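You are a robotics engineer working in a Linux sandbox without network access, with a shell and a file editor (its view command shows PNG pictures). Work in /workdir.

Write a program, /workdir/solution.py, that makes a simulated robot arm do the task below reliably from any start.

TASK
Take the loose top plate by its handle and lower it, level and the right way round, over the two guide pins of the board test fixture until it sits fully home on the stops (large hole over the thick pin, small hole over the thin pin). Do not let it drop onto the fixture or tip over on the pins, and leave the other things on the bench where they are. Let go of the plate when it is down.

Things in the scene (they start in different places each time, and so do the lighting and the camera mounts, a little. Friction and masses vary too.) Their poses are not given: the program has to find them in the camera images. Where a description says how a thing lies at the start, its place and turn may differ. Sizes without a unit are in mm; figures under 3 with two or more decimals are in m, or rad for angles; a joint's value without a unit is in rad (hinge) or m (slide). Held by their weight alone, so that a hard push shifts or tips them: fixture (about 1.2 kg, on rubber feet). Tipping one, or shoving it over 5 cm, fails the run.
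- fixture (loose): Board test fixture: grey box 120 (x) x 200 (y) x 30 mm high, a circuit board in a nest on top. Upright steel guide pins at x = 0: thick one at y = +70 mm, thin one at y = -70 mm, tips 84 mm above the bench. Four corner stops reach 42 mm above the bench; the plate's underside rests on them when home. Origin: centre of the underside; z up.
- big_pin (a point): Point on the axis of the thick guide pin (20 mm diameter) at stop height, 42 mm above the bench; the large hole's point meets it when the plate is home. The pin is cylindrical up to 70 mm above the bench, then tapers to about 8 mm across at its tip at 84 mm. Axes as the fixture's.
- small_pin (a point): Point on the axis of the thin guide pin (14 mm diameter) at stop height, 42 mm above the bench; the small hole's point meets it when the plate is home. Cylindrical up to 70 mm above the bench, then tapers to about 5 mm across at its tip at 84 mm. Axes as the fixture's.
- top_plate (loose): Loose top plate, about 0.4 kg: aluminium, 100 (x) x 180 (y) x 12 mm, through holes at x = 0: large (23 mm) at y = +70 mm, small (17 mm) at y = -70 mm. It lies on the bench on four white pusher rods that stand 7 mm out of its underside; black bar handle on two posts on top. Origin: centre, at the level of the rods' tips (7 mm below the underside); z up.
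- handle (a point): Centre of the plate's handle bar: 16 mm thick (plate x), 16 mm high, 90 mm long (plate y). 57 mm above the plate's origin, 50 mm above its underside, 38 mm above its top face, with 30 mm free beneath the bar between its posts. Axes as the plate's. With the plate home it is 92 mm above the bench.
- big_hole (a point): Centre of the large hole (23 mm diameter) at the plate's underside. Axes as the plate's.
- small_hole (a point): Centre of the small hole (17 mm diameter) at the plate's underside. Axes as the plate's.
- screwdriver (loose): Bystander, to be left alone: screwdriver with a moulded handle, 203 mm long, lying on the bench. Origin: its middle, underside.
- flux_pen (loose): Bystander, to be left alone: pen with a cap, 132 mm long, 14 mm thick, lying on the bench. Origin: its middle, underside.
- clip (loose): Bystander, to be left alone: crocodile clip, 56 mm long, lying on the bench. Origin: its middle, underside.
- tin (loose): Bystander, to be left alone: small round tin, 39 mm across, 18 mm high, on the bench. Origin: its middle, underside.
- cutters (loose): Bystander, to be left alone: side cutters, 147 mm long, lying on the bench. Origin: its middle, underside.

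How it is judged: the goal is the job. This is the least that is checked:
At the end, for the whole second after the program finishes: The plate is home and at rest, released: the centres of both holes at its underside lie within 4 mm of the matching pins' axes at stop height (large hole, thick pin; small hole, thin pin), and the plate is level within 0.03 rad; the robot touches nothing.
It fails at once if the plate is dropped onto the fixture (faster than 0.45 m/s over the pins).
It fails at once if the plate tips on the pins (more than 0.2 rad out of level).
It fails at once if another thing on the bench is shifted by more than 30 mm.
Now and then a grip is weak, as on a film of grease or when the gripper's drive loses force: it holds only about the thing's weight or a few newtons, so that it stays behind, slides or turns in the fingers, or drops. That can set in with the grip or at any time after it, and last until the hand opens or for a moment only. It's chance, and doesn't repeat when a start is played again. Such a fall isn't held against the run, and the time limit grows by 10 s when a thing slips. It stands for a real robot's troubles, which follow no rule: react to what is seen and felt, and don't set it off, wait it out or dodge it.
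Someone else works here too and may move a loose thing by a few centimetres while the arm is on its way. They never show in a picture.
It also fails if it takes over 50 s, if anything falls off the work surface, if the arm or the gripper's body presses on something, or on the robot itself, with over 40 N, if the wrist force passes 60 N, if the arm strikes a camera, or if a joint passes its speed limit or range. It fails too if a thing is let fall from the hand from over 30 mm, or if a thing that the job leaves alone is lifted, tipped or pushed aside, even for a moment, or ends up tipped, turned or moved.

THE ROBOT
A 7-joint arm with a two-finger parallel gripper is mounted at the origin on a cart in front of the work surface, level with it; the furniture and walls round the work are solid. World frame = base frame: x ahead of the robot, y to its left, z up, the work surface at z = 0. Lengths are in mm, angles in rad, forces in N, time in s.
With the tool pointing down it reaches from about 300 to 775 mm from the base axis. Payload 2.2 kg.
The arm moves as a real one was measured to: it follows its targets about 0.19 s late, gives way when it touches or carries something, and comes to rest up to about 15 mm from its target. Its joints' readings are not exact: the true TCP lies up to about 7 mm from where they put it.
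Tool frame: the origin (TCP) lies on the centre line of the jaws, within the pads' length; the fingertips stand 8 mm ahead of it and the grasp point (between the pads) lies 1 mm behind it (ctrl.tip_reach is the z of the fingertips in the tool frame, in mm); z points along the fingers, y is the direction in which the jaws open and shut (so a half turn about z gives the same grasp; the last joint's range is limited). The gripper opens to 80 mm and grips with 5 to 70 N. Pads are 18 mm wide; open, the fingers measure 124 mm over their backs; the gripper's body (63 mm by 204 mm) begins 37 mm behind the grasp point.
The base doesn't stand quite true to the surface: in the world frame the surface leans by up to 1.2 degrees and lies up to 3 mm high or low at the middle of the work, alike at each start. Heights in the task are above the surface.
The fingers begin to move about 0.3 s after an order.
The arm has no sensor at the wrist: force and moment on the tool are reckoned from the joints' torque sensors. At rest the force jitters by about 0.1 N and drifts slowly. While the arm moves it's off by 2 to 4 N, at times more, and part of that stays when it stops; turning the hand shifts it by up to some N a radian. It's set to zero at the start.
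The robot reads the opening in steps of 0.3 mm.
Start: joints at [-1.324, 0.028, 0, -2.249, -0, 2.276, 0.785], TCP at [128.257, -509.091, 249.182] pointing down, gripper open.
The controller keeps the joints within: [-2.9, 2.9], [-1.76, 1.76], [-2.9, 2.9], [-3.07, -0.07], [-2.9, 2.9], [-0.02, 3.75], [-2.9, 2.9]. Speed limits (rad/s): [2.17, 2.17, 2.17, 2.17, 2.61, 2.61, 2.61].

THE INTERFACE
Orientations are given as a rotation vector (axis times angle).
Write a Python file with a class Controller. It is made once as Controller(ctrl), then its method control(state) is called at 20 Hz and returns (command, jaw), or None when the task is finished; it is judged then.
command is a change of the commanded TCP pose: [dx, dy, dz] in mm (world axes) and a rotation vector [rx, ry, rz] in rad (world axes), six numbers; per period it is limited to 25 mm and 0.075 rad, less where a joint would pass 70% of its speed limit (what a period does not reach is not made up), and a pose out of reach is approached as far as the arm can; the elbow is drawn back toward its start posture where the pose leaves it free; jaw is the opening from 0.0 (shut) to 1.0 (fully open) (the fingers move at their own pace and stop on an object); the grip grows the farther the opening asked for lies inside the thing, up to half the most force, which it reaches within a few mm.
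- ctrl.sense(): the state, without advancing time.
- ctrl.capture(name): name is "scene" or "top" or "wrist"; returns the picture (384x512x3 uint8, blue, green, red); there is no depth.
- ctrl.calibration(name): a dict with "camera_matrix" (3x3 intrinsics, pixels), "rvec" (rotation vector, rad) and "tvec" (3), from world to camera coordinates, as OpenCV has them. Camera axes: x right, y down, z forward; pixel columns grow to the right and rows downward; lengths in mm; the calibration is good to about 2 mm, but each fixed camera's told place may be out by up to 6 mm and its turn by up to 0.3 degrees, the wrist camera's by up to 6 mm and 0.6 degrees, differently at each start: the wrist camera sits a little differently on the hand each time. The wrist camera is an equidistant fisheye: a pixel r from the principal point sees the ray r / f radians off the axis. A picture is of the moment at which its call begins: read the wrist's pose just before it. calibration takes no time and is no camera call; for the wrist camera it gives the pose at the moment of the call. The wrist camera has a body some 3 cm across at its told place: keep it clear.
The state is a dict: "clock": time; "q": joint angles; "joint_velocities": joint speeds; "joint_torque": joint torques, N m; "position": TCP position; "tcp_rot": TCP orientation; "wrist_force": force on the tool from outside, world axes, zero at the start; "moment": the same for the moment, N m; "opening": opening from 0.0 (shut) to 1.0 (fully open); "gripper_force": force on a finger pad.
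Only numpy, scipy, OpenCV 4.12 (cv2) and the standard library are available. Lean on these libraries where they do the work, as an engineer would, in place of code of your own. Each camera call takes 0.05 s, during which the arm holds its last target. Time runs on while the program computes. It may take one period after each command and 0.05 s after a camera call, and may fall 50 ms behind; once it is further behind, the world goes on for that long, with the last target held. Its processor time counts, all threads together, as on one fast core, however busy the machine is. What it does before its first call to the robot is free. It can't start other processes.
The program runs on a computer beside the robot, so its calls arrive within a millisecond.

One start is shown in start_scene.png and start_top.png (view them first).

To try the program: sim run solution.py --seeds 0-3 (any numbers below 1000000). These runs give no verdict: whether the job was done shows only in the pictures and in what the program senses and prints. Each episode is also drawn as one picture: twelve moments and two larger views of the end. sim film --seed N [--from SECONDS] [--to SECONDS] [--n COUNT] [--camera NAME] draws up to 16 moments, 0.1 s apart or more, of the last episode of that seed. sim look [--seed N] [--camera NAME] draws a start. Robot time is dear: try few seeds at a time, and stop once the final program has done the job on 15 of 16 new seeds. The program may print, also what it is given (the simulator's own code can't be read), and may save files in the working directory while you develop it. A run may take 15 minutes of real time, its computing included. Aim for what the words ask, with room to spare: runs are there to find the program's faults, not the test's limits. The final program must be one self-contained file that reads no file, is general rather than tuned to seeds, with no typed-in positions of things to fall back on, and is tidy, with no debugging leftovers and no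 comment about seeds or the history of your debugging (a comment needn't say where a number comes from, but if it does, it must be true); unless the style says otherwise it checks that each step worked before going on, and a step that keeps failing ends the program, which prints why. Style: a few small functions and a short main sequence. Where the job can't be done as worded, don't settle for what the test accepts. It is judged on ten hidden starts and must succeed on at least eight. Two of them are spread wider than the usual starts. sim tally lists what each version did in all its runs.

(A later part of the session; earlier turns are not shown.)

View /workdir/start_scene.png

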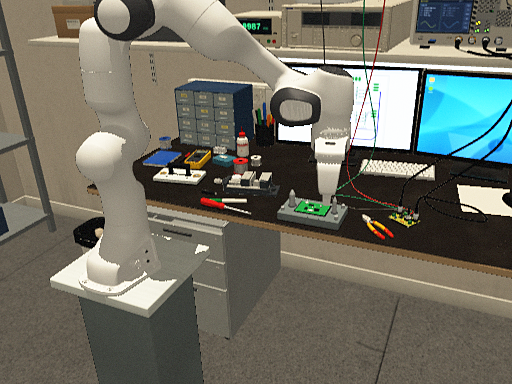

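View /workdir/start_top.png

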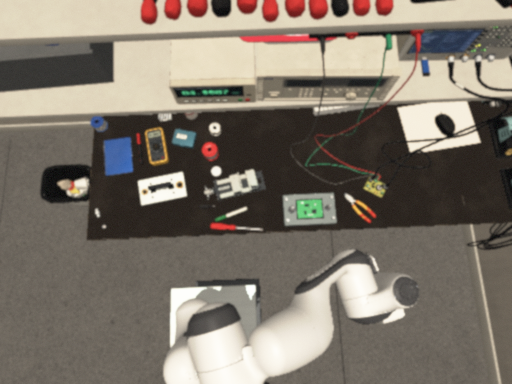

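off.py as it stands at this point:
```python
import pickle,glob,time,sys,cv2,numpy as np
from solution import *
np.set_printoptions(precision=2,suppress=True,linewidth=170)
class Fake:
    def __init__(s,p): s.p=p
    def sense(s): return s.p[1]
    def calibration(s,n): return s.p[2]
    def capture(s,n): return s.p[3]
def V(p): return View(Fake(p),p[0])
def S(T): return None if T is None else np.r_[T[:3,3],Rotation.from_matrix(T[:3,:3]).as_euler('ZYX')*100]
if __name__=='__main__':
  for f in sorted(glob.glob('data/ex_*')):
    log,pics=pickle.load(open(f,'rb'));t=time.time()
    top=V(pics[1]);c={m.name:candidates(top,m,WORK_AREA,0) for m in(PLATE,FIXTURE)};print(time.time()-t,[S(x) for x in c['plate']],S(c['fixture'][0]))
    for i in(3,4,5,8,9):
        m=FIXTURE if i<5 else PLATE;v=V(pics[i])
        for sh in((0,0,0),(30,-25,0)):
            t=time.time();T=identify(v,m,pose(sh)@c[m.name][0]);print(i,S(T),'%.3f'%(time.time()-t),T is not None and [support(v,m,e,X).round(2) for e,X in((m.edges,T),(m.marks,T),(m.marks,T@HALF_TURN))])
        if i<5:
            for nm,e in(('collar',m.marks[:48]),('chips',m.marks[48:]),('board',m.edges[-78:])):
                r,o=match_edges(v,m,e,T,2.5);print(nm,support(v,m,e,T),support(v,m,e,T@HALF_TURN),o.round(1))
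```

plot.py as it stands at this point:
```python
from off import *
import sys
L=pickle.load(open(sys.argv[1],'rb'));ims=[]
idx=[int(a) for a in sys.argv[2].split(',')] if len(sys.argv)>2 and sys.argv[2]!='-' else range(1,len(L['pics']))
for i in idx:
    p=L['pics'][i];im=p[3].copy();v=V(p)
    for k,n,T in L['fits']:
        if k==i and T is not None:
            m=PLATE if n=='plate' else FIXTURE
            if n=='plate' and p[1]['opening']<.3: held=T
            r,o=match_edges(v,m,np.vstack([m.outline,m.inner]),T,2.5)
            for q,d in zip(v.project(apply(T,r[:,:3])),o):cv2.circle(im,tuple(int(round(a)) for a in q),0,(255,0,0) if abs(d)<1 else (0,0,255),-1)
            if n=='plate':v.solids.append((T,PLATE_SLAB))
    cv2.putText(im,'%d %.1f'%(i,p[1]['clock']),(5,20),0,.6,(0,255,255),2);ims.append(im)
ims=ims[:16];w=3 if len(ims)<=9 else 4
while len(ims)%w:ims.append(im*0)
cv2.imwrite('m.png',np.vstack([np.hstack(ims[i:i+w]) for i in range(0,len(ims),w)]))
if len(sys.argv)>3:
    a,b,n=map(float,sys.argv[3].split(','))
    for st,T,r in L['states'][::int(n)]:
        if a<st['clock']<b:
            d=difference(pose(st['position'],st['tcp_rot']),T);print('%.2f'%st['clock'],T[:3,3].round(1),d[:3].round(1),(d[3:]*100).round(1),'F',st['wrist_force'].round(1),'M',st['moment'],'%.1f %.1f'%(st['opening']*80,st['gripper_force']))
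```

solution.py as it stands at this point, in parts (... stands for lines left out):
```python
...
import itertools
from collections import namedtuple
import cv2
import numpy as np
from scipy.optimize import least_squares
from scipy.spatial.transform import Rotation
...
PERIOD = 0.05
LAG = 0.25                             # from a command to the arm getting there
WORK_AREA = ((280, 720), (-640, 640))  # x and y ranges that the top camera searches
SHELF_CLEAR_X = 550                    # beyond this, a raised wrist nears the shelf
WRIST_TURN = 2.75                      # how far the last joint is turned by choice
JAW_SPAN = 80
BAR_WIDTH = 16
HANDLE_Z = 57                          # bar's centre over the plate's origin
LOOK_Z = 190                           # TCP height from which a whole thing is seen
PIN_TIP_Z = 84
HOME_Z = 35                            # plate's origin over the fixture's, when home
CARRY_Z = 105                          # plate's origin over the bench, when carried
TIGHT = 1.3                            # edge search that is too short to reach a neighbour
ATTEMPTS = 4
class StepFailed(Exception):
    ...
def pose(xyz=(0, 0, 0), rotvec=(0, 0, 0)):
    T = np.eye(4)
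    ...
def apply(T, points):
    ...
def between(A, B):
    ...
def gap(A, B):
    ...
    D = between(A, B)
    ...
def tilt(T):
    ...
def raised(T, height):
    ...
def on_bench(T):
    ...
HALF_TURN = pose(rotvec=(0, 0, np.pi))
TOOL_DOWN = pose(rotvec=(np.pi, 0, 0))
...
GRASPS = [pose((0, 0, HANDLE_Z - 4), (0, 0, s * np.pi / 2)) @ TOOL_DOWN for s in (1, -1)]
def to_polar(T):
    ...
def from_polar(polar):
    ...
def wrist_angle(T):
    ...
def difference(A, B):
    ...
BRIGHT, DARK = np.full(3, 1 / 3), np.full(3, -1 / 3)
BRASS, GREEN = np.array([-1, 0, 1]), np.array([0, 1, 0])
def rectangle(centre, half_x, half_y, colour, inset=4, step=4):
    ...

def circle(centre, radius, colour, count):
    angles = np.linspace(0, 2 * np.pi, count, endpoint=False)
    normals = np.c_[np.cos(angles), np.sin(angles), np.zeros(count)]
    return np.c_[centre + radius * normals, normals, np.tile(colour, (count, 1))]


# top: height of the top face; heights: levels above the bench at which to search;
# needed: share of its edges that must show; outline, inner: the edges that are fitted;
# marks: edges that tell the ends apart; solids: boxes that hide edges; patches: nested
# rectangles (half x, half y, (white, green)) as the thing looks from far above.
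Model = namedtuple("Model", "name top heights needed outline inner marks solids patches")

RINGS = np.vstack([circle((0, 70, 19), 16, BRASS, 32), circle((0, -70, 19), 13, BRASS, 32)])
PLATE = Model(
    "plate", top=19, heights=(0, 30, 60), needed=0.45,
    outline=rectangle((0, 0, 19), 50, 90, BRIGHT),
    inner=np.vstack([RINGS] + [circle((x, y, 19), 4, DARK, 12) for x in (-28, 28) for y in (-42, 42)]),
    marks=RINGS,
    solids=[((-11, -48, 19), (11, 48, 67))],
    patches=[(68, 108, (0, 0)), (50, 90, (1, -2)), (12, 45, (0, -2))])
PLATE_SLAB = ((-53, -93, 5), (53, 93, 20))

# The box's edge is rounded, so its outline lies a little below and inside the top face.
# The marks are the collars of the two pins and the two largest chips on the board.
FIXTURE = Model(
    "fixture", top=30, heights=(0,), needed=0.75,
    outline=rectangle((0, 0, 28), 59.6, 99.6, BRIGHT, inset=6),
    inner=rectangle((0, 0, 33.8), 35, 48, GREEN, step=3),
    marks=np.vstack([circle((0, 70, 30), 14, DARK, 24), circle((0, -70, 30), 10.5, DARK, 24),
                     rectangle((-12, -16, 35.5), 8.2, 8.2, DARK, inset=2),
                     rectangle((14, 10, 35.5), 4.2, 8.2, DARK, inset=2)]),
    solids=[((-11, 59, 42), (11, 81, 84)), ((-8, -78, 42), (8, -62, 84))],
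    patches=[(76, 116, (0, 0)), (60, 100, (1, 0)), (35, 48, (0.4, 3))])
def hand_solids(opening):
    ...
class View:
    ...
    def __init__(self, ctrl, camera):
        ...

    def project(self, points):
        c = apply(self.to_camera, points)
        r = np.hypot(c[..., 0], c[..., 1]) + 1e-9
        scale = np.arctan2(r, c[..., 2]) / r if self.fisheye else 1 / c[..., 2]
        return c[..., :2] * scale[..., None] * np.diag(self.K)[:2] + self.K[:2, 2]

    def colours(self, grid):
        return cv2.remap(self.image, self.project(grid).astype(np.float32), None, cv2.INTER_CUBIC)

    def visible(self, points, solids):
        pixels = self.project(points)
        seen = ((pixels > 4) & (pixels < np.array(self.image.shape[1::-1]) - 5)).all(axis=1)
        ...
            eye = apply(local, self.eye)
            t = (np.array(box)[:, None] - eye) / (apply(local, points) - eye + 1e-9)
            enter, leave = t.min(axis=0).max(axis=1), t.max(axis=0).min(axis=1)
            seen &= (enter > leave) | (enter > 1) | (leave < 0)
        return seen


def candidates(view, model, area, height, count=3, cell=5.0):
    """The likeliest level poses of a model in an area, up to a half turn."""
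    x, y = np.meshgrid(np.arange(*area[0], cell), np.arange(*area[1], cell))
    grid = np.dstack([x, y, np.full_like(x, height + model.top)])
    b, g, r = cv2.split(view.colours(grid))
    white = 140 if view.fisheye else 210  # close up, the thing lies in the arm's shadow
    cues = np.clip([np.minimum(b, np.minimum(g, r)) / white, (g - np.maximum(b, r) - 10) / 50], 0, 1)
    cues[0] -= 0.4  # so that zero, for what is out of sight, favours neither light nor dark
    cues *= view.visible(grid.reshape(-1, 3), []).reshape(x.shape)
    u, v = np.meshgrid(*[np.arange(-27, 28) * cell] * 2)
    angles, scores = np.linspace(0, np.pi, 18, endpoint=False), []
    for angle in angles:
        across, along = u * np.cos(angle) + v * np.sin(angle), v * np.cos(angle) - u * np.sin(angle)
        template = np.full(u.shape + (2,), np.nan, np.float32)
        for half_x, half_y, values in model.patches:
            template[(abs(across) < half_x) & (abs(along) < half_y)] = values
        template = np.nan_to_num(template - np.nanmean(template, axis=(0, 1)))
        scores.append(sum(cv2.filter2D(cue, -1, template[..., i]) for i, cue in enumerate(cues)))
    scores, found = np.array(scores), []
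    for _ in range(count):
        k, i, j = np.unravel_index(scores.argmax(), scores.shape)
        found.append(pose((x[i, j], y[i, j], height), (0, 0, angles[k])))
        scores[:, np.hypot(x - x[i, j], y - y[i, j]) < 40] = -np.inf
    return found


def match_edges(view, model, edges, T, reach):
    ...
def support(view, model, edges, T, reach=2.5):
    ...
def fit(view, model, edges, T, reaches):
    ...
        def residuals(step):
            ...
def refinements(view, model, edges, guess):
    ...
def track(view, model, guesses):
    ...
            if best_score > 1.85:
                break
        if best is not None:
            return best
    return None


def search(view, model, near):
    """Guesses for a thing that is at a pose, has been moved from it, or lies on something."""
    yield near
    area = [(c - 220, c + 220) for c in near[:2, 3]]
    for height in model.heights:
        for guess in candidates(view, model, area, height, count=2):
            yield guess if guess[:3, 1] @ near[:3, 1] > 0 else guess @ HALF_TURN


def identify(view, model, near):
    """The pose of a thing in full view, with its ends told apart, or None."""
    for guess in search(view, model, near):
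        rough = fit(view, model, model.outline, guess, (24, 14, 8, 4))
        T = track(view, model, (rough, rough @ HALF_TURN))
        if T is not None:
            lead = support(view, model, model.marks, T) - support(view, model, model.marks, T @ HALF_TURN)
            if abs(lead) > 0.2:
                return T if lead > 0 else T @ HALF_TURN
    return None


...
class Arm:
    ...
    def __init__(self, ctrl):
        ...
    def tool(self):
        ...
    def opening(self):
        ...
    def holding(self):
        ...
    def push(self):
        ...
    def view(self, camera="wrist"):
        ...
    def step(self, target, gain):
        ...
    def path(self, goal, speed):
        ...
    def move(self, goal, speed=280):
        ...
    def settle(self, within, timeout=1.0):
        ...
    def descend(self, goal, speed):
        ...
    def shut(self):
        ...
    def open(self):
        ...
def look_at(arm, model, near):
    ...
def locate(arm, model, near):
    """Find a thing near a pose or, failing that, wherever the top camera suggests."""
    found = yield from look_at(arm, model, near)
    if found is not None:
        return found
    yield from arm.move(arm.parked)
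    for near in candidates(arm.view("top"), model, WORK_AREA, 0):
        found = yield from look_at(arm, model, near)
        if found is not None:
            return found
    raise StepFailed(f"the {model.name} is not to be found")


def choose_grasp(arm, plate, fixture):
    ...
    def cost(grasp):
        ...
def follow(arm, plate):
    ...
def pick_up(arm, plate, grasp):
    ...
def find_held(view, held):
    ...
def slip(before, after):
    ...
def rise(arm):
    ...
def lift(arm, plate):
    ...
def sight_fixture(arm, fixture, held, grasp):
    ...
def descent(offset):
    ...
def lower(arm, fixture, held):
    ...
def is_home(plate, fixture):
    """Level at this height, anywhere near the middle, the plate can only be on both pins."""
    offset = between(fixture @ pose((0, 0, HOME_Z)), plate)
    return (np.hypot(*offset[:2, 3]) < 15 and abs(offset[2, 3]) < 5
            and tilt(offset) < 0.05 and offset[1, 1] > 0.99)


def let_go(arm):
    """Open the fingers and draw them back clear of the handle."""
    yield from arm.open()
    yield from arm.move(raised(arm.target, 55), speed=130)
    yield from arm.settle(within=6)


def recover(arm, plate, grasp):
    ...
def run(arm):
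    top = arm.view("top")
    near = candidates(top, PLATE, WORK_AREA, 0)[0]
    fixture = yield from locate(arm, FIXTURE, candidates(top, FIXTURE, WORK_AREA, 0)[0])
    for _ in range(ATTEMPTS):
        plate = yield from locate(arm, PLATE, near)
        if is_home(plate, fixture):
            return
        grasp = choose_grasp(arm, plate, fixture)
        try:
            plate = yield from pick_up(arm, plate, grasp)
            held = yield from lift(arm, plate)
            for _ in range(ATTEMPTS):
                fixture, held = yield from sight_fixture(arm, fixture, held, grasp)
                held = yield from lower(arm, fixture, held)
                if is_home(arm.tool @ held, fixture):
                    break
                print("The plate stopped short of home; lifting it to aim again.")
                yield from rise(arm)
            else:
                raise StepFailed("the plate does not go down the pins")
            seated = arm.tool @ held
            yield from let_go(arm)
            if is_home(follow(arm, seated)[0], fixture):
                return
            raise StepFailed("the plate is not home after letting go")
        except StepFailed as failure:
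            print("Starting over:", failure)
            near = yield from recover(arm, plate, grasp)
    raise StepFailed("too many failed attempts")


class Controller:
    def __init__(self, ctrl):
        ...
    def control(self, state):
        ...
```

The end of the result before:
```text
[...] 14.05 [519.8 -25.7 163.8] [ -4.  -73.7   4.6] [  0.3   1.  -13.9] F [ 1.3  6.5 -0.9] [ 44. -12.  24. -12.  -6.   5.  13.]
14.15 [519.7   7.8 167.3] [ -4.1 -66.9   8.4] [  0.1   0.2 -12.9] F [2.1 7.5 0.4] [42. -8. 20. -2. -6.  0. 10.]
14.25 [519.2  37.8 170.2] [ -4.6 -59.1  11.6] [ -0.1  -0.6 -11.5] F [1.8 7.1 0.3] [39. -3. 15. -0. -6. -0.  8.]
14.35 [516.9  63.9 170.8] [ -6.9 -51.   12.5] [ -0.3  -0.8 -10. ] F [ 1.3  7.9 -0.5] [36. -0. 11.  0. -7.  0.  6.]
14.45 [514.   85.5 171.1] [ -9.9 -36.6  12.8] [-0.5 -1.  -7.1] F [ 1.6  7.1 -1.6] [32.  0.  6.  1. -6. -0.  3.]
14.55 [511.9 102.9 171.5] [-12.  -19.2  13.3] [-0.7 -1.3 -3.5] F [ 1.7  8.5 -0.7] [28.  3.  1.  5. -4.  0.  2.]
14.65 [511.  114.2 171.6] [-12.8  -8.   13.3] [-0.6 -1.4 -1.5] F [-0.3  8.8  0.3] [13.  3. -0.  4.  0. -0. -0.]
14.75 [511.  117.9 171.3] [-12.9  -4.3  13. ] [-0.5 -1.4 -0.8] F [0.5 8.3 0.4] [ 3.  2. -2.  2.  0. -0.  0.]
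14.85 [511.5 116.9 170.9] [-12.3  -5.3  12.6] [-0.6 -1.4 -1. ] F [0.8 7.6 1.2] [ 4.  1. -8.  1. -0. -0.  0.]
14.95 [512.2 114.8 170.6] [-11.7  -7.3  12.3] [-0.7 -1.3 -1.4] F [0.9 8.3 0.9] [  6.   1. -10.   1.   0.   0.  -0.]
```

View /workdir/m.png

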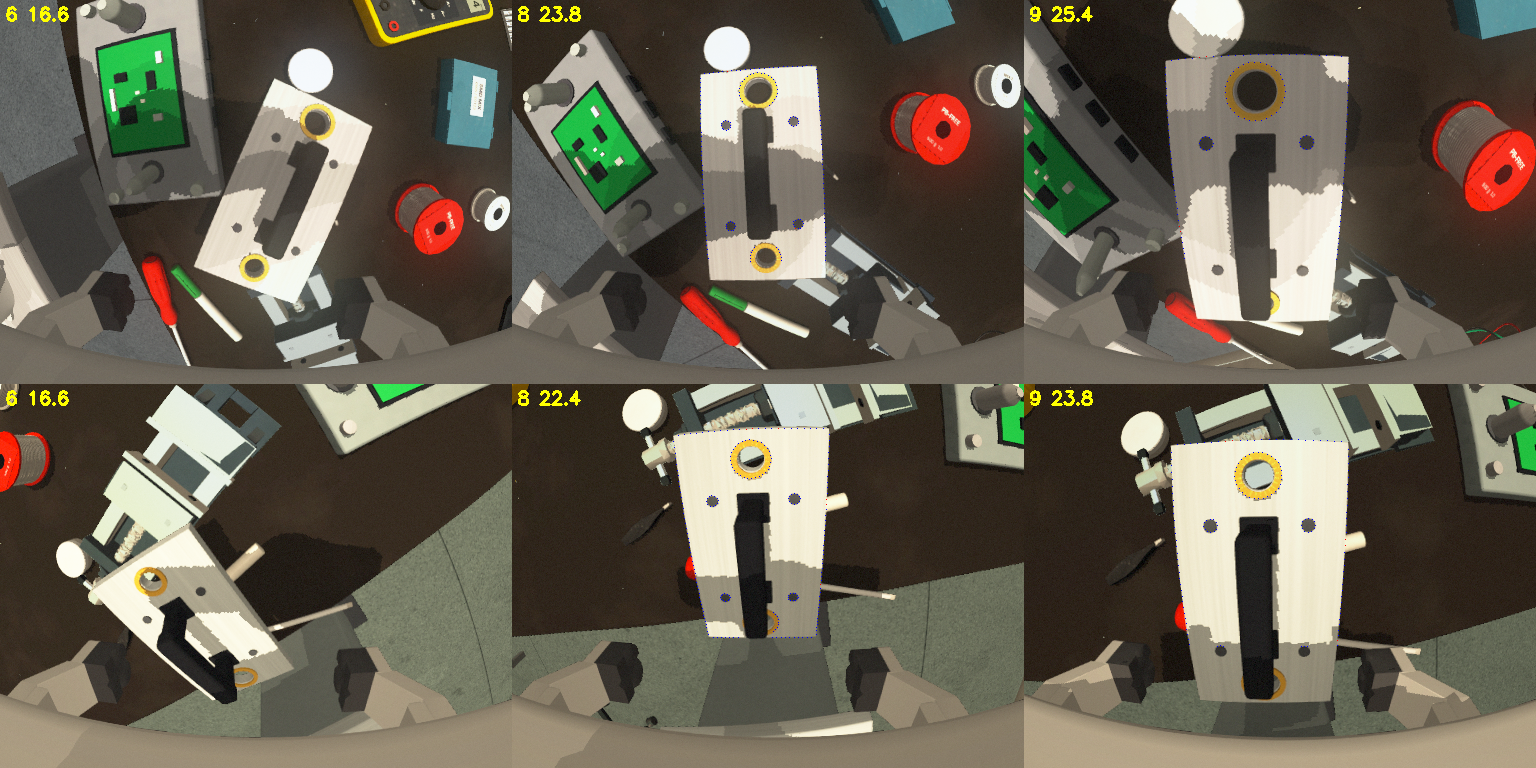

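```bash
cd /workdir; cat > c2.py <<'E'
from off import *
import inspect,solution
src=inspect.getsource(candidates)
for f in('data/run_26285.pkl','data/run_51018.pkl'):
    L=pickle.load(open(f,'rb'));v=V(L['pics'][6]);T=[T for k,n,T in L['fits'] if k==8 and T is not None][0];print(S(T),S(track(v,PLATE,[T])))
    area=[(c-220,c+220) for c in v.tool[:2,3]]
    for w in('140','210'):
        exec(src.replace('white = 140','white = '+w))
        for h in(0,30,60):
            cs=candidates(v,PLATE,area,h);o=[]
            for c in cs:
                r=fit(v,PLATE,PLATE.outline,c,(24,14,8,4));o.append(track(v,PLATE,(r,r@HALF_TURN)) is not None)
            print(w,h,[S(c)[[0,1,3]].round() for c in cs],o)
E
python3 c2.py
(cat solution.py devtail.py injB.py; echo "TRIG = lambda st, s: _prev[0] > 0 and _prev[0] < 88") > devB.py; sim run devB.py --seeds 18
(cat solution.py devtail.py injB.py; echo "TRIG = lambda st, s: len(_L['pics']) > 6") > devB.py; sim run devB.py --seeds 19-20
(cat solution.py devtail.py injB.py; echo "TRIG = lambda st, s: s.arm.target[2,3] > st['position'][2] + 6") > devB.py; sim run devB.py --seeds 21
```

```text
[537.47  50.95  21.98 -65.54  -4.64 -29.74] [538.15  50.84  22.32 -65.97  -3.1  -29.47]
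140 0 [array([469., 295.,   0.]), array([414., 295., 244.]), array([374., 290., 297.])] [False, False, False]
140 30 [array([454., 300.,   0.]), array([494., 300.,   0.]), array([404., 300.,   0.])] [False, False, False]
140 60 [array([484., 300.,  17.]), array([534., 100.,   0.]), array([444., 295.,  17.])] [False, False, False]
210 0 [array([469., 295.,   0.]), array([414., 295., 244.]), array([374., 290., 297.])] [False, False, False]
210 30 [array([454., 300.,   0.]), array([494., 300.,   0.]), array([404., 300.,   0.])] [False, False, False]
210 60 [array([479., 300.,  17.]), array([534.,  95.,   0.]), array([439., 295.,  17.])] [False, False, False]
[431.67 -61.25  40.86 139.59   3.06 -24.99] [430.81 -65.1   42.3  140.13   4.14 -23.01]
140 0 [array([ 547., -128.,   35.]), array([517., -53.,  52.]), array([ 507., -353.,    0.])] [False, False, False]
140 30 [array([492., -58., 175.]), array([532., -93.,  17.]), array([ 507., -128.,  140.])] [False, False, False]
140 60 [array([482., -78., 157.]), array([ 527., -113.,   17.]), array([ 487., -138.,  140.])] [False, False, False]
210 0 [array([ 547., -128.,   35.]), array([537., -38.,   0.]), array([ 507., -353.,    0.])] [False, False, False]
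210 30 [array([532., -93.,  17.]), array([492., -58., 175.]), array([532., -48.,   0.])] [False, False, False]
210 60 [array([482., -78., 157.]), array([ 527., -113.,   17.]), array([ 487., -138.,  140.])] [False, False, False]
seed 18: ran (21.5 s, 0.1 s of it while the program computed)
  peaks (forces smoothed over 0.04 s; joint_speed as a share of its limit): {'wrist_N': 6.1, 'joint_speed': 0.3}; upsets: ['top_plate was moved 35 mm at 1.7 s']
  printed:
     0.05 look_at q7 0.79 open 80.1 F [0. 0. 0.]
     3.45     identify 1 fixture [457.  179.8   2.3 -35.8  -0.4  -1.8] in tool [ -0.2  14.1 185.4 156.5   0.3  -2.6]
     3.45 look_at q7 -0.03 open 80.1 F [ 3.9 -5.   0.7]
     5.95     identify 2 plate [ 511.1 -301.5    9.9 -218.8   -1.8    1.2] in tool [ 25.8 -11.1 175.  169.1   0.9   0.9]
     5.95 pick_up q7 0.71 open 80.1 F [-0.9 -2.8  0.3]
     9.95 lift q7 0.89 open 15.7 F [-0.2 -2.2  1.3]
    11.25     slip [ 1.4  0.2 -2.6] 0.016
    12.10 sight_fixture q7 0.89 open 15.7 F [ 0.2 -2.6 -4.4]
    15.10     track 6 fixture [457.7 179.9   1.2 -35.4   0.6  -2.3] in tool [ 20.8 -84.7 161.4 157.2  -1.1  -2.8]
    15.10 lower q7 -0.12 open 15.7 F [ 2.7 -5.1 -4.5]
    INJECT 17.55 [455.4 182.7 141.7]
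    18.15     slip [ -4.   -3.7 -46.6] 0.013
    18.25     home? True [-2.  -1.7 36.  -0.4 -1.6  1. ]
    18.25 let_go q7 -0.01 open 18.0 F [ 4.1 -5.8  0.1]
    20.20     home? True [-2.1 -1.8 36.7 -0.5 -0.5  1.2]
    The plate is home.
    data/run_27012.pkl
seed 18 drawn, picture: /workdir/pics/film_24_18.png
1 run
seed 19: ran (35.29 s, 0.59 s of it while the program computed)
  peaks (forces smoothed over 0.04 s; joint_speed as a share of its limit): {'wrist_N': 8.12, 'joint_speed': 0.55}
  printed:
     0.05 look_at q7 0.79 open 80.1 F [0. 0. 0.]
     3.45     identify 1 fixture [490.4 202.7  -2.7 -37.7   0.3  -0.9] in tool [ -0.2   5.4 189.8 158.5  -0.7  -2.1]
     3.45 look_at q7 0.05 open 80.1 F [-2.  -0.6 -1.4]
     5.85     identify 2 plate [ 510.6 -373.7    7.5 -120.3   -1.7   -1.2] in tool [-14.   18.4 178.  156.6   1.2  -0.9]
     5.85 pick_up q7 -0.20 open 80.1 F [-1.8 -1.3 -0.6]
     9.70 lift q7 -0.23 open 15.7 F [-3.1  1.3  0.6]
    11.90 sight_fixture q7 -0.22 open 15.7 F [-1.2  0.5 -5.4]
    14.70     track 6 fixture [491.2 203.   -3.7 -37.2   1.4  -2.3] in tool [ 25.6 -90.5 157.7 156.3  -1.6  -1.4]
    14.70 lower q7 -0.06 open 15.7 F [-2.5 -2.1 -6.1]
    INJECT 14.65 [565.9 147.2 154.4]
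    Starting over: the plate is not in the fingers
    15.40 recover q7 -0.03 open 3.5 F [-0.5 -1.5 -0.9]
    15.40 let_go q7 -0.03 open 3.5 F [-0.5 -1.5 -0.9]
    17.25 look_at q7 -0.02 open 80.1 F [-0.8 -0.5 -1.5]
    18.16     track 7 plate None in tool None
    18.38     track 7 plate None in tool None
    18.54     track 7 plate None in tool None
    18.64     identify 7 plate [563.6 157.7  17.  -24.5  50.3  -1.6] in tool [-10.5  39.  170.9 146.4 -49.   -0.1]
    18.64 pick_up q7 -0.09 open 80.1 F [-2.3 -2.  -1.7]
    23.04 lift q7 -0.41 open 15.7 F [-0.  -1.7 -2.2]
    24.94 sight_fixture q7 -0.39 open 15.7 F [-1.6 -0.9 -3.3]
    26.49     track 11 fixture [491.  202.7  -4.4 -37.5   0.9  -2. ] in tool [ 24.8 -80.8 166.4 156.6   5.1   1.7]
    26.49 lower q7 -0.14 open 15.7 F [-1.2 -1.5 -6.1]
    30.04     aside at 77 [-0.  -0.2]
    30.74     aside at 65 [-0.4 -0.1]
    32.09     home? True [-0.6 -0.2 37.9 -0.2  0.4  0.9]
    32.09 let_go q7 -0.02 open 15.7 F [-6.1 -3.1  3.3]
    33.99     home? True [-0.1 -0.4 36.8 -0.3 -2.4  0.9]
    The plate is home.
    data/run_40477.pkl
seed 20: ran (34.29 s, 5.44 s of it while the program computed)
  peaks (forces smoothed over 0.04 s; joint_speed as a share of its limit): {'wrist_N': 3.77, 'joint_speed': 0.3}; upsets: ['top_plate was moved 26 mm at 1.3 s']
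  printed:
     0.05 look_at q7 0.79 open 80.1 F [0. 0. 0.]
     3.80     identify 1 fixture [468.3 267.9  -1.1   0.1   0.9  -2.7] in tool [  7.5   9.6 187.3 154.6  -2.   -4.7]
     3.80 look_at q7 -0.19 open 80.1 F [  2.1 -13.5   1. ]
     6.35     identify 2 plate [ 414.5 -333.1    9.3  -97.9   -2.6   -2.3] in tool [ -9.3 -24.1 174.2 168.7   1.5  -2.1]
     6.35 pick_up q7 -0.62 open 80.1 F [ -4.9 -10.3   1.8]
     9.85 lift q7 -0.48 open 15.7 F [-4.  -9.5  1.2]
    12.05 sight_fixture q7 -0.46 open 15.7 F [ -4.9 -10.6  -2.6]
    15.15     track 6 fixture [468.3 268.3  -2.6   0.8   1.8  -3.6] in tool [ 25.4 -89.4 158.5 155.7  -1.5   0.2]
    15.15 lower q7 -0.23 open 15.7 F [  1.5 -12.8  -2. ]
    INJECT 15.1 [558.  248.4 156.6]
    Starting over: the plate is not in the fingers
    15.85 recover q7 -0.22 open 3.5 F [  1.5 -12.6   1.9]
    15.85 let_go q7 -0.22 open 3.5 F [  1.5 -12.6   1.9]
    17.45 look_at q7 -0.21 open 80.1 F [  0.6 -11.6   0.6]
    18.42     track 7 plate None in tool None
    18.60     track 7 plate None in tool None
    18.77     track 7 plate None in tool None
    18.97     track 7 plate None in tool None
    19.16     track 7 plate None in tool None
    19.34     track 7 plate None in tool None
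    19.49     track 7 plate None in tool None
    19.49     identify 7 plate None in tool None
    23.19 look_at q7 0.76 open 80.1 F [-0.2  0.7  0.3]
    27.13     track 9 plate None in tool None
    27.32     track 9 plate None in tool None
    27.49     track 9 plate None in tool None
    27.69     track 9 plate None in tool None
    27.87     track 9 plate None in tool None
    28.10     track 9 plate None in tool None
    28.25     track 9 plate None in tool None
    28.25     identify 9 plate None in tool None
    28.25 look_at q7 -0.27 open 80.1 F [  0.2 -12.6   0.4]
    29.27     track 10 plate None in tool None
    29.57     track 10 plate None in tool None
    29.79     track 10 plate None in tool None
    30.00     track 10 plate None in tool None
    30.20     track 10 plate None in tool None
    30.44     track 10 plate None in tool None
    30.65     track 10 plate None in tool None
    30.65     identify 10 plate None in tool None
    30.65 look_at q7 -0.36 open 80.1 F [  2.4 -10.7   0.7]
    31.72     track 11 plate None in tool None
    31.91     track 11 plate None in tool None
    32.12     track 11 plate None in tool None
    32.28     track 11 plate None in tool None
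    32.55     track 11 plate None in tool None
    32.73     track 11 plate None in tool None
    32.99     track 11 plate None in tool None
    32.99     identify 11 plate None in tool None
    Giving up: the plate is not to be found
    data/run_70491.pkl
seed 19 drawn, picture: /workdir/pics/film_26_19.png
seed 20 drawn, picture: /workdir/pics/film_26_20.png
2 run
seed 21: ran (33.12 s, 0.12 s of it while the program computed)
  peaks (forces smoothed over 0.04 s; joint_speed as a share of its limit): {'wrist_N': 9.76, 'joint_speed': 0.53}
  printed:
     0.10 look_at q7 0.79 open 80.1 F [0. 0. 0.]
     2.00     identify 1 fixture [ 539.7 -436.5    8.3  -34.5    0.5   -2.7] in tool [  11.     0.1  176.  -155.3   -0.9   -3.8]
     2.00 look_at q7 2.04 open 80.1 F [ 2.6 -0.2 -1. ]
     4.97     identify 2 plate [ 498.6  273.6   -2.3 -255.2   -1.3    1.7] in tool [  4.9  10.8 187.8 149.7   2.6   1.2]
     4.97 pick_up q7 2.45 open 80.1 F [1.4 1.3 0.2]
     8.67 lift q7 2.36 open 15.7 F [-0.3 -0.6  2.8]
    INJECT 8.8167 [500.8 276.9  49.5]
    10.07     slip [ -0.9  -1.  -16.8] 0.019
    Starting over: the plate slipped as it was lifted
    10.07 recover q7 2.34 open 14.7 F [ 1.6  2.1 -3.3]
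    10.97 let_go q7 2.33 open 14.7 F [-2.4 -1.  10.1]
    12.52 look_at q7 2.32 open 80.1 F [2.6 1.6 0.8]
    13.17     identify 6 plate [ 494.9  272.    -2.2 -253.9   -2.     2.2] in tool [ -0.6   4.9 183.3 156.    2.2   1.4]
    13.17 pick_up q7 2.28 open 80.1 F [1.3 0.4 1.5]
    17.42 lift q7 2.29 open 15.7 F [0.4 0.4 1.3]
    19.67 sight_fixture q7 2.29 open 15.7 F [ 1.3 -0.2 -2.9]
    24.57     track 10 fixture [ 545.9 -433.1    8.9  -34.7   -1.2   -3. ] in tool [ 17.8  92.9 155.5 157.1   1.9  -1.5]
    24.57 lower q7 -1.21 open 15.7 F [-2.4  0.5 -3.7]
    27.77     aside at 77 [-0.3  0.4]
    28.52     aside at 65 [-0.5  0. ]
    29.72     slip [-1.   0.4  1.8] 0.025
    30.12     home? True [-0.7  0.8 36.2  0.2 -2.  -0.3]
    30.12 let_go q7 -1.10 open 15.7 F [-3.4  1.   6.1]
    31.82     home? True [-0.9  0.8 34.9  0.2  0.2  0.9]
    The plate is home.
    data/run_25829.pkl
seed 21 drawn, picture: /workdir/pics/film_27_21.png
1 run
```

```bash
cd /workdir; python3 plot.py data/run_70491.pkl 7,9,10; cp m.png m0.png; python3 plot.py data/run_40477.pkl 7,8,9;  python3 -c "
import cv2,numpy as np;cv2.imwrite('m.png',np.vstack([cv2.imread('m0.png'),cv2.imread('m.png')]))"
```

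View /workdir/m.png

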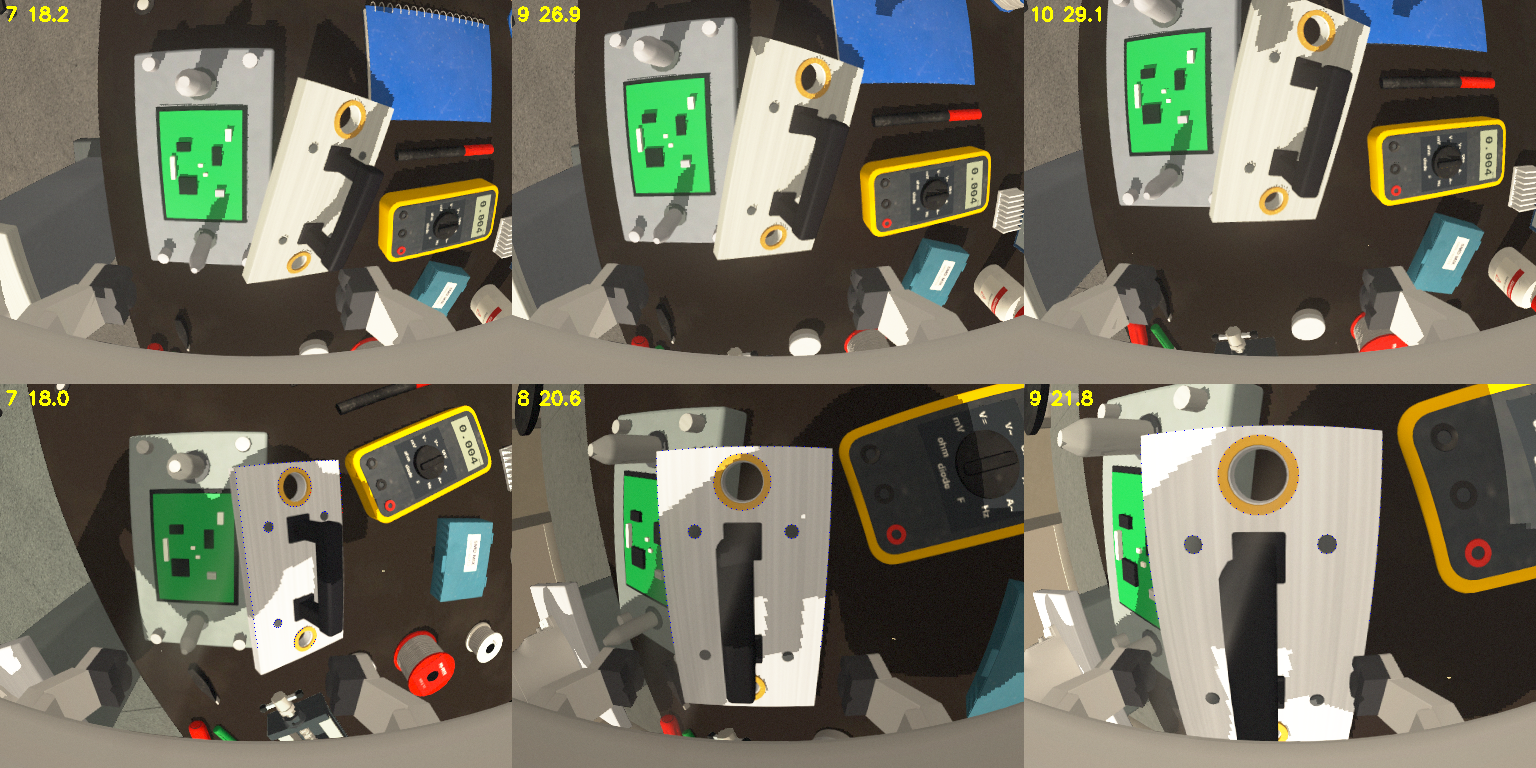

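```bash
cd /workdir; python3 - <<'E'
s=open('solution.py').read()
def rep(a,b):
    global s
    assert s.count(a)==1,a
    s=s.replace(a,b)
def section(a,b,new):
    global s
    i=s.index(a);j=s.index(b,i) if b else len(s)
    s=s[:i]+new+s[j:]
section('def search','def identify','''def brass_blobs(view):
    """Round brass-coloured patches in a wrist picture, each as (ray, angular radius)."""
    hsv = cv2.cvtColor(view.image.astype(np.uint8), cv2.COLOR_BGR2HSV)
    mask = cv2.inRange(hsv, (12, 125, 70), (32, 255, 255))
    blobs = []
    for contour in cv2.findContours(mask, cv2.RETR_EXTERNAL, cv2.CHAIN_APPROX_NONE)[0]:
        centre, radius = cv2.minEnclosingCircle(contour)
        if 8 < radius < 50 and cv2.contourArea(cv2.convexHull(contour)) > 1.1 * radius ** 2:
            ray = view.rays(np.array([centre]))[0]
            blobs.append((ray, np.arccos((view.rays(contour[:, 0]) @ ray).min())))
    return blobs


def leaning_plates(view):
    """Guesses for a plate that lies askew, from pairs of blobs that could be its two rings."""
    for (ray_a, size_a), (ray_b, size_b) in itertools.permutations(brass_blobs(view), 2):
        big, small = ray_a * 16 / np.sin(size_a), ray_b * 13 / np.sin(size_b)
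        span = np.linalg.norm(big - small)
        along = (big - small) / span
        if abs(span - 140) < 30 and abs(along[2]) < 0.6:
            turn = Rotation.from_euler("ZX", [np.arctan2(-along[0], along[1]), np.arcsin(along[2])])
            middle = pose(view.eye + (big + small) / 2 * 140 / span, turn.as_rotvec())
            for roll in (0, 0.35, -0.35, 0.7, -0.7):
                yield middle @ pose(rotvec=(0, roll, 0)) @ pose((0, 0, -PLATE.top))


def search(view, model, near):
    """Guesses for a thing that is at a pose, has been moved from it, or has fallen askew."""
    yield near
    for guess in candidates(view, model, [(c - 220, c + 220) for c in near[:2, 3]], count=2):
        yield guess if guess[:3, 1] @ near[:3, 1] > 0 else guess @ HALF_TURN
    if model is PLATE:
        yield from leaning_plates(view)


''')
rep('''    def colours(self''','''    def rays(self, pixels):
        """World directions that pixels of the fisheye camera see."""
        angles = (pixels - self.K[:2, 2]) / np.diag(self.K)[:2]
        off_axis = np.linalg.norm(angles, axis=1)
        return np.c_[angles * np.sinc(off_axis / np.pi)[:, None], np.cos(off_axis)] @ self.to_camera[:3, :3]

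    def colours(self''')
rep("area, height, count","area, count")
rep("height + model.top","model.top")
rep("y[i, j], height)","y[i, j], 0)")
rep("The likeliest level poses of a model in an area","The likeliest poses of a model lying on the bench in an area")
s=s.replace("WORK_AREA, 0)","WORK_AREA)")
rep(" heights needed"," needed");rep(" heights=(0, 30, 60),","");rep(" heights=(0,),","")
section("# top: height of","Model = ",'''# top: height of the top face; needed: share of the edges that must show; outline, inner:
# the edges that are fitted; marks: edges that tell the ends apart; solids: boxes that hide
# edges; patches: nested rectangles (half x, half y, (white, green)) as seen from far above.
''')
rep("tilt(offset) < 0.05","tilt(offset) < 0.06")
rep("raised(arm.target, 55)","raised(arm.target, np.clip(LOOK_Z - 15 - arm.target[2, 3], 0, 55))")
open('solution.py','w').write(s)
E
cat > c2.py <<'E'
from off import *
for f,ks in(('data/run_26285.pkl',(6,8)),('data/run_51018.pkl',(6,8)),('data/run_70491.pkl',(7,9,10,11)),('data/run_40477.pkl',(7,)),('data/run_41514.pkl',(19,20)),('data/run_51536.pkl',(19,))):
    L=pickle.load(open(f,'rb'))
    for k in ks:
        v=V(L['pics'][k]);t=time.time();T=identify(v,PLATE,on_bench(v.tool@np.linalg.inv(GRASPS[0])));t=time.time()-t
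        g=list(leaning_plates(v))[::5];print(f,k,len(brass_blobs(v)),[S(x).round() for x in g],'->',S(T),round(t,2))
E
python3 c2.py
```

```text
data/run_26285.pkl 6 2 [array([538.,  51.,  22., -66.,   0., -27.])] -> [538.26  50.74  22.45 -65.79  -3.65 -30.21] 1.93
data/run_26285.pkl 8 2 [array([537.,  51.,  21., -67.,   0., -32.])] -> [537.43  50.93  21.99 -65.59  -4.39 -29.91] 0.1
data/run_51018.pkl 6 2 [array([ 417.,  -41.,   -2., -147.,    0.,  -20.])] -> None 5.57
data/run_51018.pkl 8 3 [] -> [431.66 -61.24  40.9  139.64   2.87 -24.98] 0.34
data/run_70491.pkl 7 2 [array([573., 247.,  22., -22.,   0.,   7.])] -> [565.52 248.47  22.96 -20.42  45.17   5.88] 3.49
data/run_70491.pkl 9 2 [array([574., 247.,  21., -23.,   0.,   9.])] -> [565.79 248.56  21.88 -20.27  45.3    6.13] 2.53
data/run_70491.pkl 10 2 [array([574., 247.,  21., -22.,   0.,  10.])] -> [566.12 248.47  21.23 -20.45  45.54   5.39] 4.65
data/run_70491.pkl 11 2 [array([573., 248.,  24., -22.,   0.,   8.])] -> [564.72 249.15  23.6  -20.58  47.01   5.69] 3.18
data/run_40477.pkl 7 2 [array([573., 157.,  18., -23.,   0.,   3.])] -> [563.71 157.59  16.3  -24.67  49.76  -2.03] 1.26
data/run_41514.pkl 19 1 [] -> [524.09 257.19  33.98  33.84  -0.33  -2.02] 0.77
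data/run_41514.pkl 20 1 [] -> [524.31 257.18  33.19  33.68  -0.31  -1.81] 0.74
data/run_51536.pkl 19 1 [] -> [ 474.44 -433.58   45.91  -40.68   -0.04   -2.23] 0.44
```

```bash
cd /workdir; python3 - <<'E'
s=open('solution.py').read()
a='''    if model is PLATE:
        yield from leaning_plates(view)
'''
s=s.replace(a,'').replace("    yield near\n","    yield near\n"+a).replace("is at a pose, has been moved from it, or has fallen askew","is at a pose, has fallen askew, or has been moved")
open('solution.py','w').write(s)
E
python3 c2.py | sed 's/\[array.*->//'; (cat solution.py devtail.py injB.py; echo "TRIG = lambda st, s: len(_L['pics']) > 6") > devB.py; sim run devB.py --seeds 20; sed -n '/^# -* arm/,$p' solution.py
```

```text
data/run_26285.pkl 6 2  [538.26  50.74  22.45 -65.79  -3.65 -30.21] 0.86
data/run_26285.pkl 8 2  [537.43  50.93  21.99 -65.59  -4.39 -29.91] 0.11
data/run_51018.pkl 6 2  None 6.49
data/run_51018.pkl 8 3 [] -> [431.66 -61.24  40.9  139.64   2.87 -24.98] 0.35
data/run_70491.pkl 7 2  [565.52 248.47  22.96 -20.42  45.17   5.88] 1.96
data/run_70491.pkl 9 2  [565.79 248.56  21.88 -20.27  45.3    6.13] 1.12
data/run_70491.pkl 10 2  [566.12 248.47  21.23 -20.45  45.54   5.39] 2.9
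data/run_70491.pkl 11 2  [564.72 249.15  23.6  -20.58  47.01   5.69] 1.21
data/run_40477.pkl 7 2  [563.84 157.72  16.23 -24.47  49.5   -1.49] 1.46
data/run_41514.pkl 19 1 [] -> [524.09 257.19  33.98  33.84  -0.33  -2.02] 1.29
data/run_41514.pkl 20 1 [] -> [524.31 257.18  33.19  33.68  -0.31  -1.81] 1.12
data/run_51536.pkl 19 1 [] -> [ 474.44 -433.58   45.91  -40.68   -0.04   -2.23] 0.51
seed 20: ran (35.41 s, 0.41 s of it while the program computed)
  peaks (forces smoothed over 0.04 s; joint_speed as a share of its limit): {'wrist_N': 12.37, 'joint_speed': 0.44}; upsets: ['top_plate was moved 26 mm at 1.3 s']
  printed:
     0.05 look_at q7 0.79 open 80.1 F [0. 0. 0.]
     3.80     identify 1 fixture [468.3 267.9  -1.1   0.1   0.9  -2.7] in tool [  7.5   9.6 187.3 154.6  -2.   -4.7]
     3.80 look_at q7 -0.19 open 80.1 F [  2.1 -13.5   1. ]
     6.41     identify 2 plate [ 414.5 -333.1    9.3  -97.9   -2.6   -2.3] in tool [ -9.3 -24.1 174.2 168.7   1.5  -2.1]
     6.41 pick_up q7 -0.62 open 80.1 F [ -4.9 -10.3   1.8]
     9.86 lift q7 -0.49 open 15.7 F [-5.  -9.2  2.8]
    12.06 sight_fixture q7 -0.47 open 15.7 F [ -5.3 -10.2  -2.9]
    15.16     track 6 fixture [468.1 268.3  -2.8   0.7   2.4  -4. ] in tool [ 24.4 -89.9 158.5 155.7  -2.3  -0.8]
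    15.16 lower q7 -0.24 open 15.7 F [  1.4 -12.8  -1.9]
    INJECT 15.1083 [558.  248.5 156.4]
    Starting over: the plate is not in the fingers
    15.86 recover q7 -0.22 open 3.5 F [  1.1 -12.3   1.7]
    15.86 let_go q7 -0.22 open 3.5 F [  1.1 -12.3   1.7]
    17.46 look_at q7 -0.21 open 80.1 F [  0.9 -12.3   0.4]
    18.23     track 7 plate None in tool None
    18.40     track 7 plate None in tool None
    18.46     identify 7 plate [561.8 249.7  21.8 -16.8  33.2  -3.2] in tool [-16.8  50.1 170.2 175.4 -34.4  -3. ]
    18.46 pick_up q7 -0.29 open 80.1 F [  1.3 -12.3   0.1]
    23.31 lift q7 -0.32 open 15.7 F [  0.2 -12.7   1.1]
    25.36 sight_fixture q7 -0.32 open 15.7 F [  1.2 -13.6  -2.4]
    26.61     track 11 fixture [468.2 268.1  -3.    0.9   2.3  -4. ] in tool [ 20.1 -79.2 163.3 155.5   2.7  -0.5]
    26.61 lower q7 -0.32 open 15.7 F [  1.5 -11.9  -2.1]
    30.01     aside at 77 [ 0.4 -0.5]
    30.71     aside at 65 [0.8 0.1]
    32.21     home? True [ 0.8  1.1 37.4 -0.7 -0.2  1.5]
    32.21 let_go q7 -0.22 open 15.7 F [ -4.  -17.1   9.6]
    34.11     home? True [ 1.   0.8 37.  -0.8 -3.1  1.4]
    The plate is home.
    data/run_70491.pkl
seed 20 drawn, picture: /workdir/pics/film_28_20.png
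1 run
# ---------------------------------------------------------------- arm

class Arm:
    """Motions, as generators that yield one (command, jaw) per period."""

    def __init__(self, ctrl):
        self.ctrl = ctrl
        self.state = ctrl.sense()
        self.jaw = 1.0
        self.parked = self.target = self.tool
        self.history = [(-np.inf, self.target)]

    @property
    def tool(self):
        return pose(self.state["position"], self.state["tcp_rot"])

    @property
    def opening(self):
        return self.state["opening"] * JAW_SPAN

    @property
    def holding(self):
        return self.jaw == 0 and self.opening > BAR_WIDTH / 2

    @property
    def push(self):
        return self.state["wrist_force"][2]

    def view(self, camera="wrist"):
        return View(self.ctrl, camera)

    def step(self, target, gain):
        """Go to a nearby target, making up a share (gain, per axis) of the tracking error."""
        then = self.state["clock"] - LAG + PERIOD / 2
        due = next(T for time, T in reversed(self.history) if time <= then)
        command = difference(target, self.target) + np.multiply(gain, difference(due, self.tool))
        self.target = target
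        self.history.append((self.ctrl.sense()["clock"], target))
        yield command, self.jaw
        if self.jaw == 0 and not self.holding:
            raise StepFailed("the plate is not in the fingers")

    def path(self, goal, speed):
        """Poses on a smooth way round the base that goes no farther ahead than its ends."""
        start, end = to_polar(self.target), to_polar(goal)
        distance, angle = gap(self.target, goal)
        duration = max(distance / speed, max(angle, abs(end[3] - start[3])) / 0.85) + 0.25
        phases = np.linspace(0, np.pi, int(duration / PERIOD) + 1)[1:]
        poses = np.array([from_polar(start + (end - start) * (1 - np.cos(phase)) / 2) for phase in phases])
        poses[:, 0, 3] = np.minimum(poses[:, 0, 3], max(self.target[0, 3], goal[0, 3]))
        return list(poses)

    def move(self, goal, speed=280):
        for target in self.path(goal, speed):
            yield from self.step(target, 0.05)

    def settle(self, within, timeout=1.0):
        """Work off the error that friction leaves at the end of a move."""
        for tick in range(int(timeout / PERIOD)):
            yield from self.step(self.target, 0.15 if tick * PERIOD > LAG else 0.05)
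            distance, angle = gap(self.tool, self.target)
            if max(distance, 80 * angle, 30 * abs(self.state["joint_velocities"]).max()) < within:
                return

    def descend(self, goal, speed):
        """Move down to a goal; stop if something pushes back. Returns whether it got there."""
        rest = self.push
        for target in self.path(goal, speed) + [goal] * int(LAG / PERIOD):
            yield from self.step(target, 0.1)
            if self.push - rest > 12:
                yield from self.step(self.tool, 0)
                return False
        return True

    def shut(self):
        self.jaw, widths = 0.0, []
        while len(widths) < 12 or (widths[-4] - widths[-1] > 0.4 and len(widths) < 50):
            yield from self.step(self.target, 0)
            widths.append(self.opening)

    def open(self):
        self.jaw = 1.0
        for _ in range(50):
            yield from self.step(self.target, 0)
            if self.opening > 45:
                return
        raise StepFailed("the fingers do not open")


# ---------------------------------------------------------------- steps

def look_at(arm, model, near):
    """Measure a thing from above where it is thought to be. Returns its pose or None."""
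    poses = [raised(on_bench(near) @ grasp, LOOK_Z - HANDLE_Z) for grasp in GRASPS]
    goal = min((T for T in poses if abs(wrist_angle(T)) < WRIST_TURN),
               key=lambda T: abs(wrist_angle(T) - wrist_angle(arm.target)))
    goal[0, 3] = min(goal[0, 3], SHELF_CLEAR_X)
    yield from arm.move(goal)
    yield from arm.settle(within=10)
    return identify(arm.view(), model, near)


def locate(arm, model, near):
    """Find a thing near a pose or, failing that, wherever the top camera suggests."""
    found = yield from look_at(arm, model, near)
    if found is not None:
        return found
    yield from arm.move(arm.parked)
    for near in candidates(arm.view("top"), model, WORK_AREA):
        found = yield from look_at(arm, model, near)
        if found is not None:
            return found
    raise StepFailed(f"the {model.name} is not to be found")


def choose_grasp(arm, plate, fixture):
    """The grasp with the least turning among those that suit the last joint at both places."""
    def cost(grasp):
        now, pick, place = (wrist_angle(T) for T in (arm.target, plate @ grasp, fixture @ grasp))
        excess = max(abs(pick) - WRIST_TURN, abs(place) + 0.15 - WRIST_TURN, 0)
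        return excess, abs(pick - now) + abs(place - pick)
    return min(GRASPS, key=cost)


def follow(arm, plate):
    """Measure the plate again. Returns its pose and how far its handle is from where it was."""
    view = arm.view()
    found = track(view, PLATE, search(view, PLATE, plate))
    if found is None:
        raise StepFailed("the plate went out of sight")
    return found, gap(found @ GRASPS[0], plate @ GRASPS[0])[0]


def pick_up(arm, plate, grasp):
    """Close in on the handle, following it if it is moved, and grip it. Returns the plate's pose."""
    if abs(wrist_angle(plate @ grasp) - wrist_angle(arm.target)) > 0.8:
        yield from arm.move(plate @ raised(grasp, 90))
    for _ in range(ATTEMPTS):
        yield from arm.move(plate @ raised(grasp, 45), speed=160)
        yield from arm.settle(within=4)
        plate, shift = follow(arm, plate)
        if shift > 15:
            continue
        if not (yield from arm.descend(plate @ grasp, speed=70)):
            raise StepFailed("the fingers met something on the way to the handle")
        yield from arm.settle(within=1.5, timeout=0.6)
        plate, shift = follow(arm, plate)
        if shift < 4:
            yield from arm.shut()
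            if abs(arm.opening - BAR_WIDTH) > 3:
                raise StepFailed("the fingers did not close on the handle")
            return plate
        yield from arm.move(raised(arm.target, 45), speed=160)
    raise StepFailed("the plate does not stay put")


def find_held(view, held):
    """The plate's pose in the tool frame, given where it was; it may have slid or swung."""
    slips = [pose((0, 0, z), (0, swing, 0)) for swing in (0, 0.2, -0.2) for z in (0, 10)]
    plate = track(view, PLATE, (view.tool @ slip @ held for slip in slips))
    if plate is None:
        raise StepFailed("the plate is not seen in the hand")
    return between(view.tool, plate)


def slip(before, after):
    """How far the bar has moved (in the plate's axes) and swung between two holds."""
    bar, change = np.array([0, 0, HANDLE_Z]), between(before, after)
    return apply(change, bar) - bar, tilt(change)


def rise(arm):
    """Straight up to carrying height."""
    yield from arm.move(raised(arm.target, max(CARRY_Z + HANDLE_Z + 3 - arm.target[2, 3], 0)), speed=130)


def lift(arm, plate):
    """Lift the plate, checking early on that it comes along. Returns its pose in the tool frame."""
    gripped = between(arm.tool, plate)
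    yield from arm.move(raised(arm.target, 24), speed=60)
    yield from arm.settle(within=6)
    held = find_held(arm.view(), gripped)
    slide, swing = slip(gripped, held)
    if slide[2] < -3 or swing > 0.08:
        raise StepFailed("the plate slipped as it was lifted")
    yield from rise(arm)
    return held


def sight_fixture(arm, fixture, held, grasp):
    """Carry the plate to where the fixture shows beside it, and measure both in one picture."""
    side = min((-1, 1), key=lambda s: abs(apply(fixture, np.array([s, 0, 0]))[0] - np.mean(WORK_AREA[0])))
    back = -20 * np.sign(held[0, 1])
    aside = 88
    for _ in range(ATTEMPTS):
        yield from arm.move(fixture @ pose((side * aside, back, CARRY_Z)) @ np.linalg.inv(held))
        yield from arm.settle(within=5)
        view = arm.view()
        held = find_held(view, held)
        slide, swing = slip(np.linalg.inv(grasp), held)
        if slide[2] < -16 or swing > 0.3:
            raise StepFailed("the plate has slipped too far in the fingers")
        view.solids.append((view.tool @ held, PLATE_SLAB))
        found = track(view, FIXTURE, search(view, FIXTURE, fixture))
        if found is None:
            side, aside = (side, 125) if aside < 125 else (-side, 88)
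            continue
        shift, fixture = gap(fixture, found)[0], found
        if shift < 20:
            return fixture, held
    raise StepFailed("the fixture is not found beside the held plate")


def descent(offset):
    """Step down and servo gains for the plate at a place in the fixture's frame.

    Above the pins it creeps, so that the servo takes up the joints' friction in time.
    Once the pins guide it, and then the stops bear it, the arm is left to give way.
    """
    aside, height = np.hypot(*offset[:2]), offset[2]
    if height > PIN_TIP_Z - 9:
        return (0.15 if aside > 2.5 and height < PIN_TIP_Z else 0.65), 0.13
    gain = np.full(6, 0.1 * (height > PIN_TIP_Z - 18))
    gain[2] = 0.1 * (height > HOME_Z + 8)
    return 1.6, gain


def lower(arm, fixture, held):
    """Lower the plate along the pins until it stops or has slipped off its aim."""
    hand, height = np.linalg.inv(held), PIN_TIP_Z + 14
    yield from arm.move(fixture @ pose((0, 0, height)) @ hand, speed=120)
    rest, now_held = arm.push, held
    for tick in itertools.count():
        if tick % 5 == 4:
            now_held = find_held(arm.view(), now_held)
        slide, swing = slip(held, now_held)
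        off_aim = abs(slide[1]) > 3 or swing > 0.07
        stopped = arm.push - rest > 8 or slide[2] > 4 or height < HOME_Z - 25
        if off_aim or stopped:
            break
        drop, gain = descent(between(fixture, arm.tool @ now_held)[:3, 3])
        height -= drop
        yield from arm.step(fixture @ pose((0, 0, height)) @ hand, gain)
    yield from arm.step(arm.target, 0)
    return find_held(arm.view(), now_held)


def is_home(plate, fixture):
    """Level at this height, anywhere near the middle, the plate can only be on both pins."""
    offset = between(fixture @ pose((0, 0, HOME_Z)), plate)
    return (np.hypot(*offset[:2, 3]) < 15 and abs(offset[2, 3]) < 5
            and tilt(offset) < 0.06 and offset[1, 1] > 0.99)


def let_go(arm):
    """Open the fingers and draw them back clear of the handle."""
    yield from arm.open()
    yield from arm.move(raised(arm.target, np.clip(LOOK_Z - 15 - arm.target[2, 3], 0, 55)), speed=130)
    yield from arm.settle(within=6)


def recover(arm, plate, grasp):
    """Free the hand, putting the plate back if it is still held. Returns where to look for it."""
    if arm.holding:
        try:
            if gap(arm.target, plate @ grasp)[0] > 35:
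                yield from rise(arm)
                yield from arm.move(raised(plate @ grasp, arm.target[2, 3] - HANDLE_Z - plate[2, 3]))
            yield from arm.descend(raised(plate @ grasp, -4), speed=70)
        except StepFailed as failure:
            print("While putting the plate back:", failure)
    near = on_bench(arm.tool @ np.linalg.inv(grasp))
    yield from let_go(arm)
    return near


def run(arm):
    top = arm.view("top")
    near = candidates(top, PLATE, WORK_AREA)[0]
    fixture = yield from locate(arm, FIXTURE, candidates(top, FIXTURE, WORK_AREA)[0])
    for _ in range(ATTEMPTS):
        plate = yield from locate(arm, PLATE, near)
        if is_home(plate, fixture):
            return
        grasp = choose_grasp(arm, plate, fixture)
        try:
            plate = yield from pick_up(arm, plate, grasp)
            held = yield from lift(arm, plate)
            for _ in range(ATTEMPTS):
                fixture, held = yield from sight_fixture(arm, fixture, held, grasp)
                held = yield from lower(arm, fixture, held)
                if is_home(arm.tool @ held, fixture):
                    break
                print("The plate stopped short of home; lifting it to aim again.")
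                yield from rise(arm)
            else:
                raise StepFailed("the plate does not go down the pins")
            seated = arm.tool @ held
            yield from let_go(arm)
            if is_home(follow(arm, seated)[0], fixture):
                return
            raise StepFailed("the plate is not home after letting go")
        except StepFailed as failure:
            print("Starting over:", failure)
            near = yield from recover(arm, plate, grasp)
    raise StepFailed("too many failed attempts")


class Controller:
    def __init__(self, ctrl):
        self.arm = Arm(ctrl)
        self.steps = run(self.arm)

    def control(self, state):
        self.arm.state = state
        try:
            return next(self.steps)
        except StopIteration:
            print("The plate is home.")
        except StepFailed as failure:
            print("Giving up:", failure)
        return None
```

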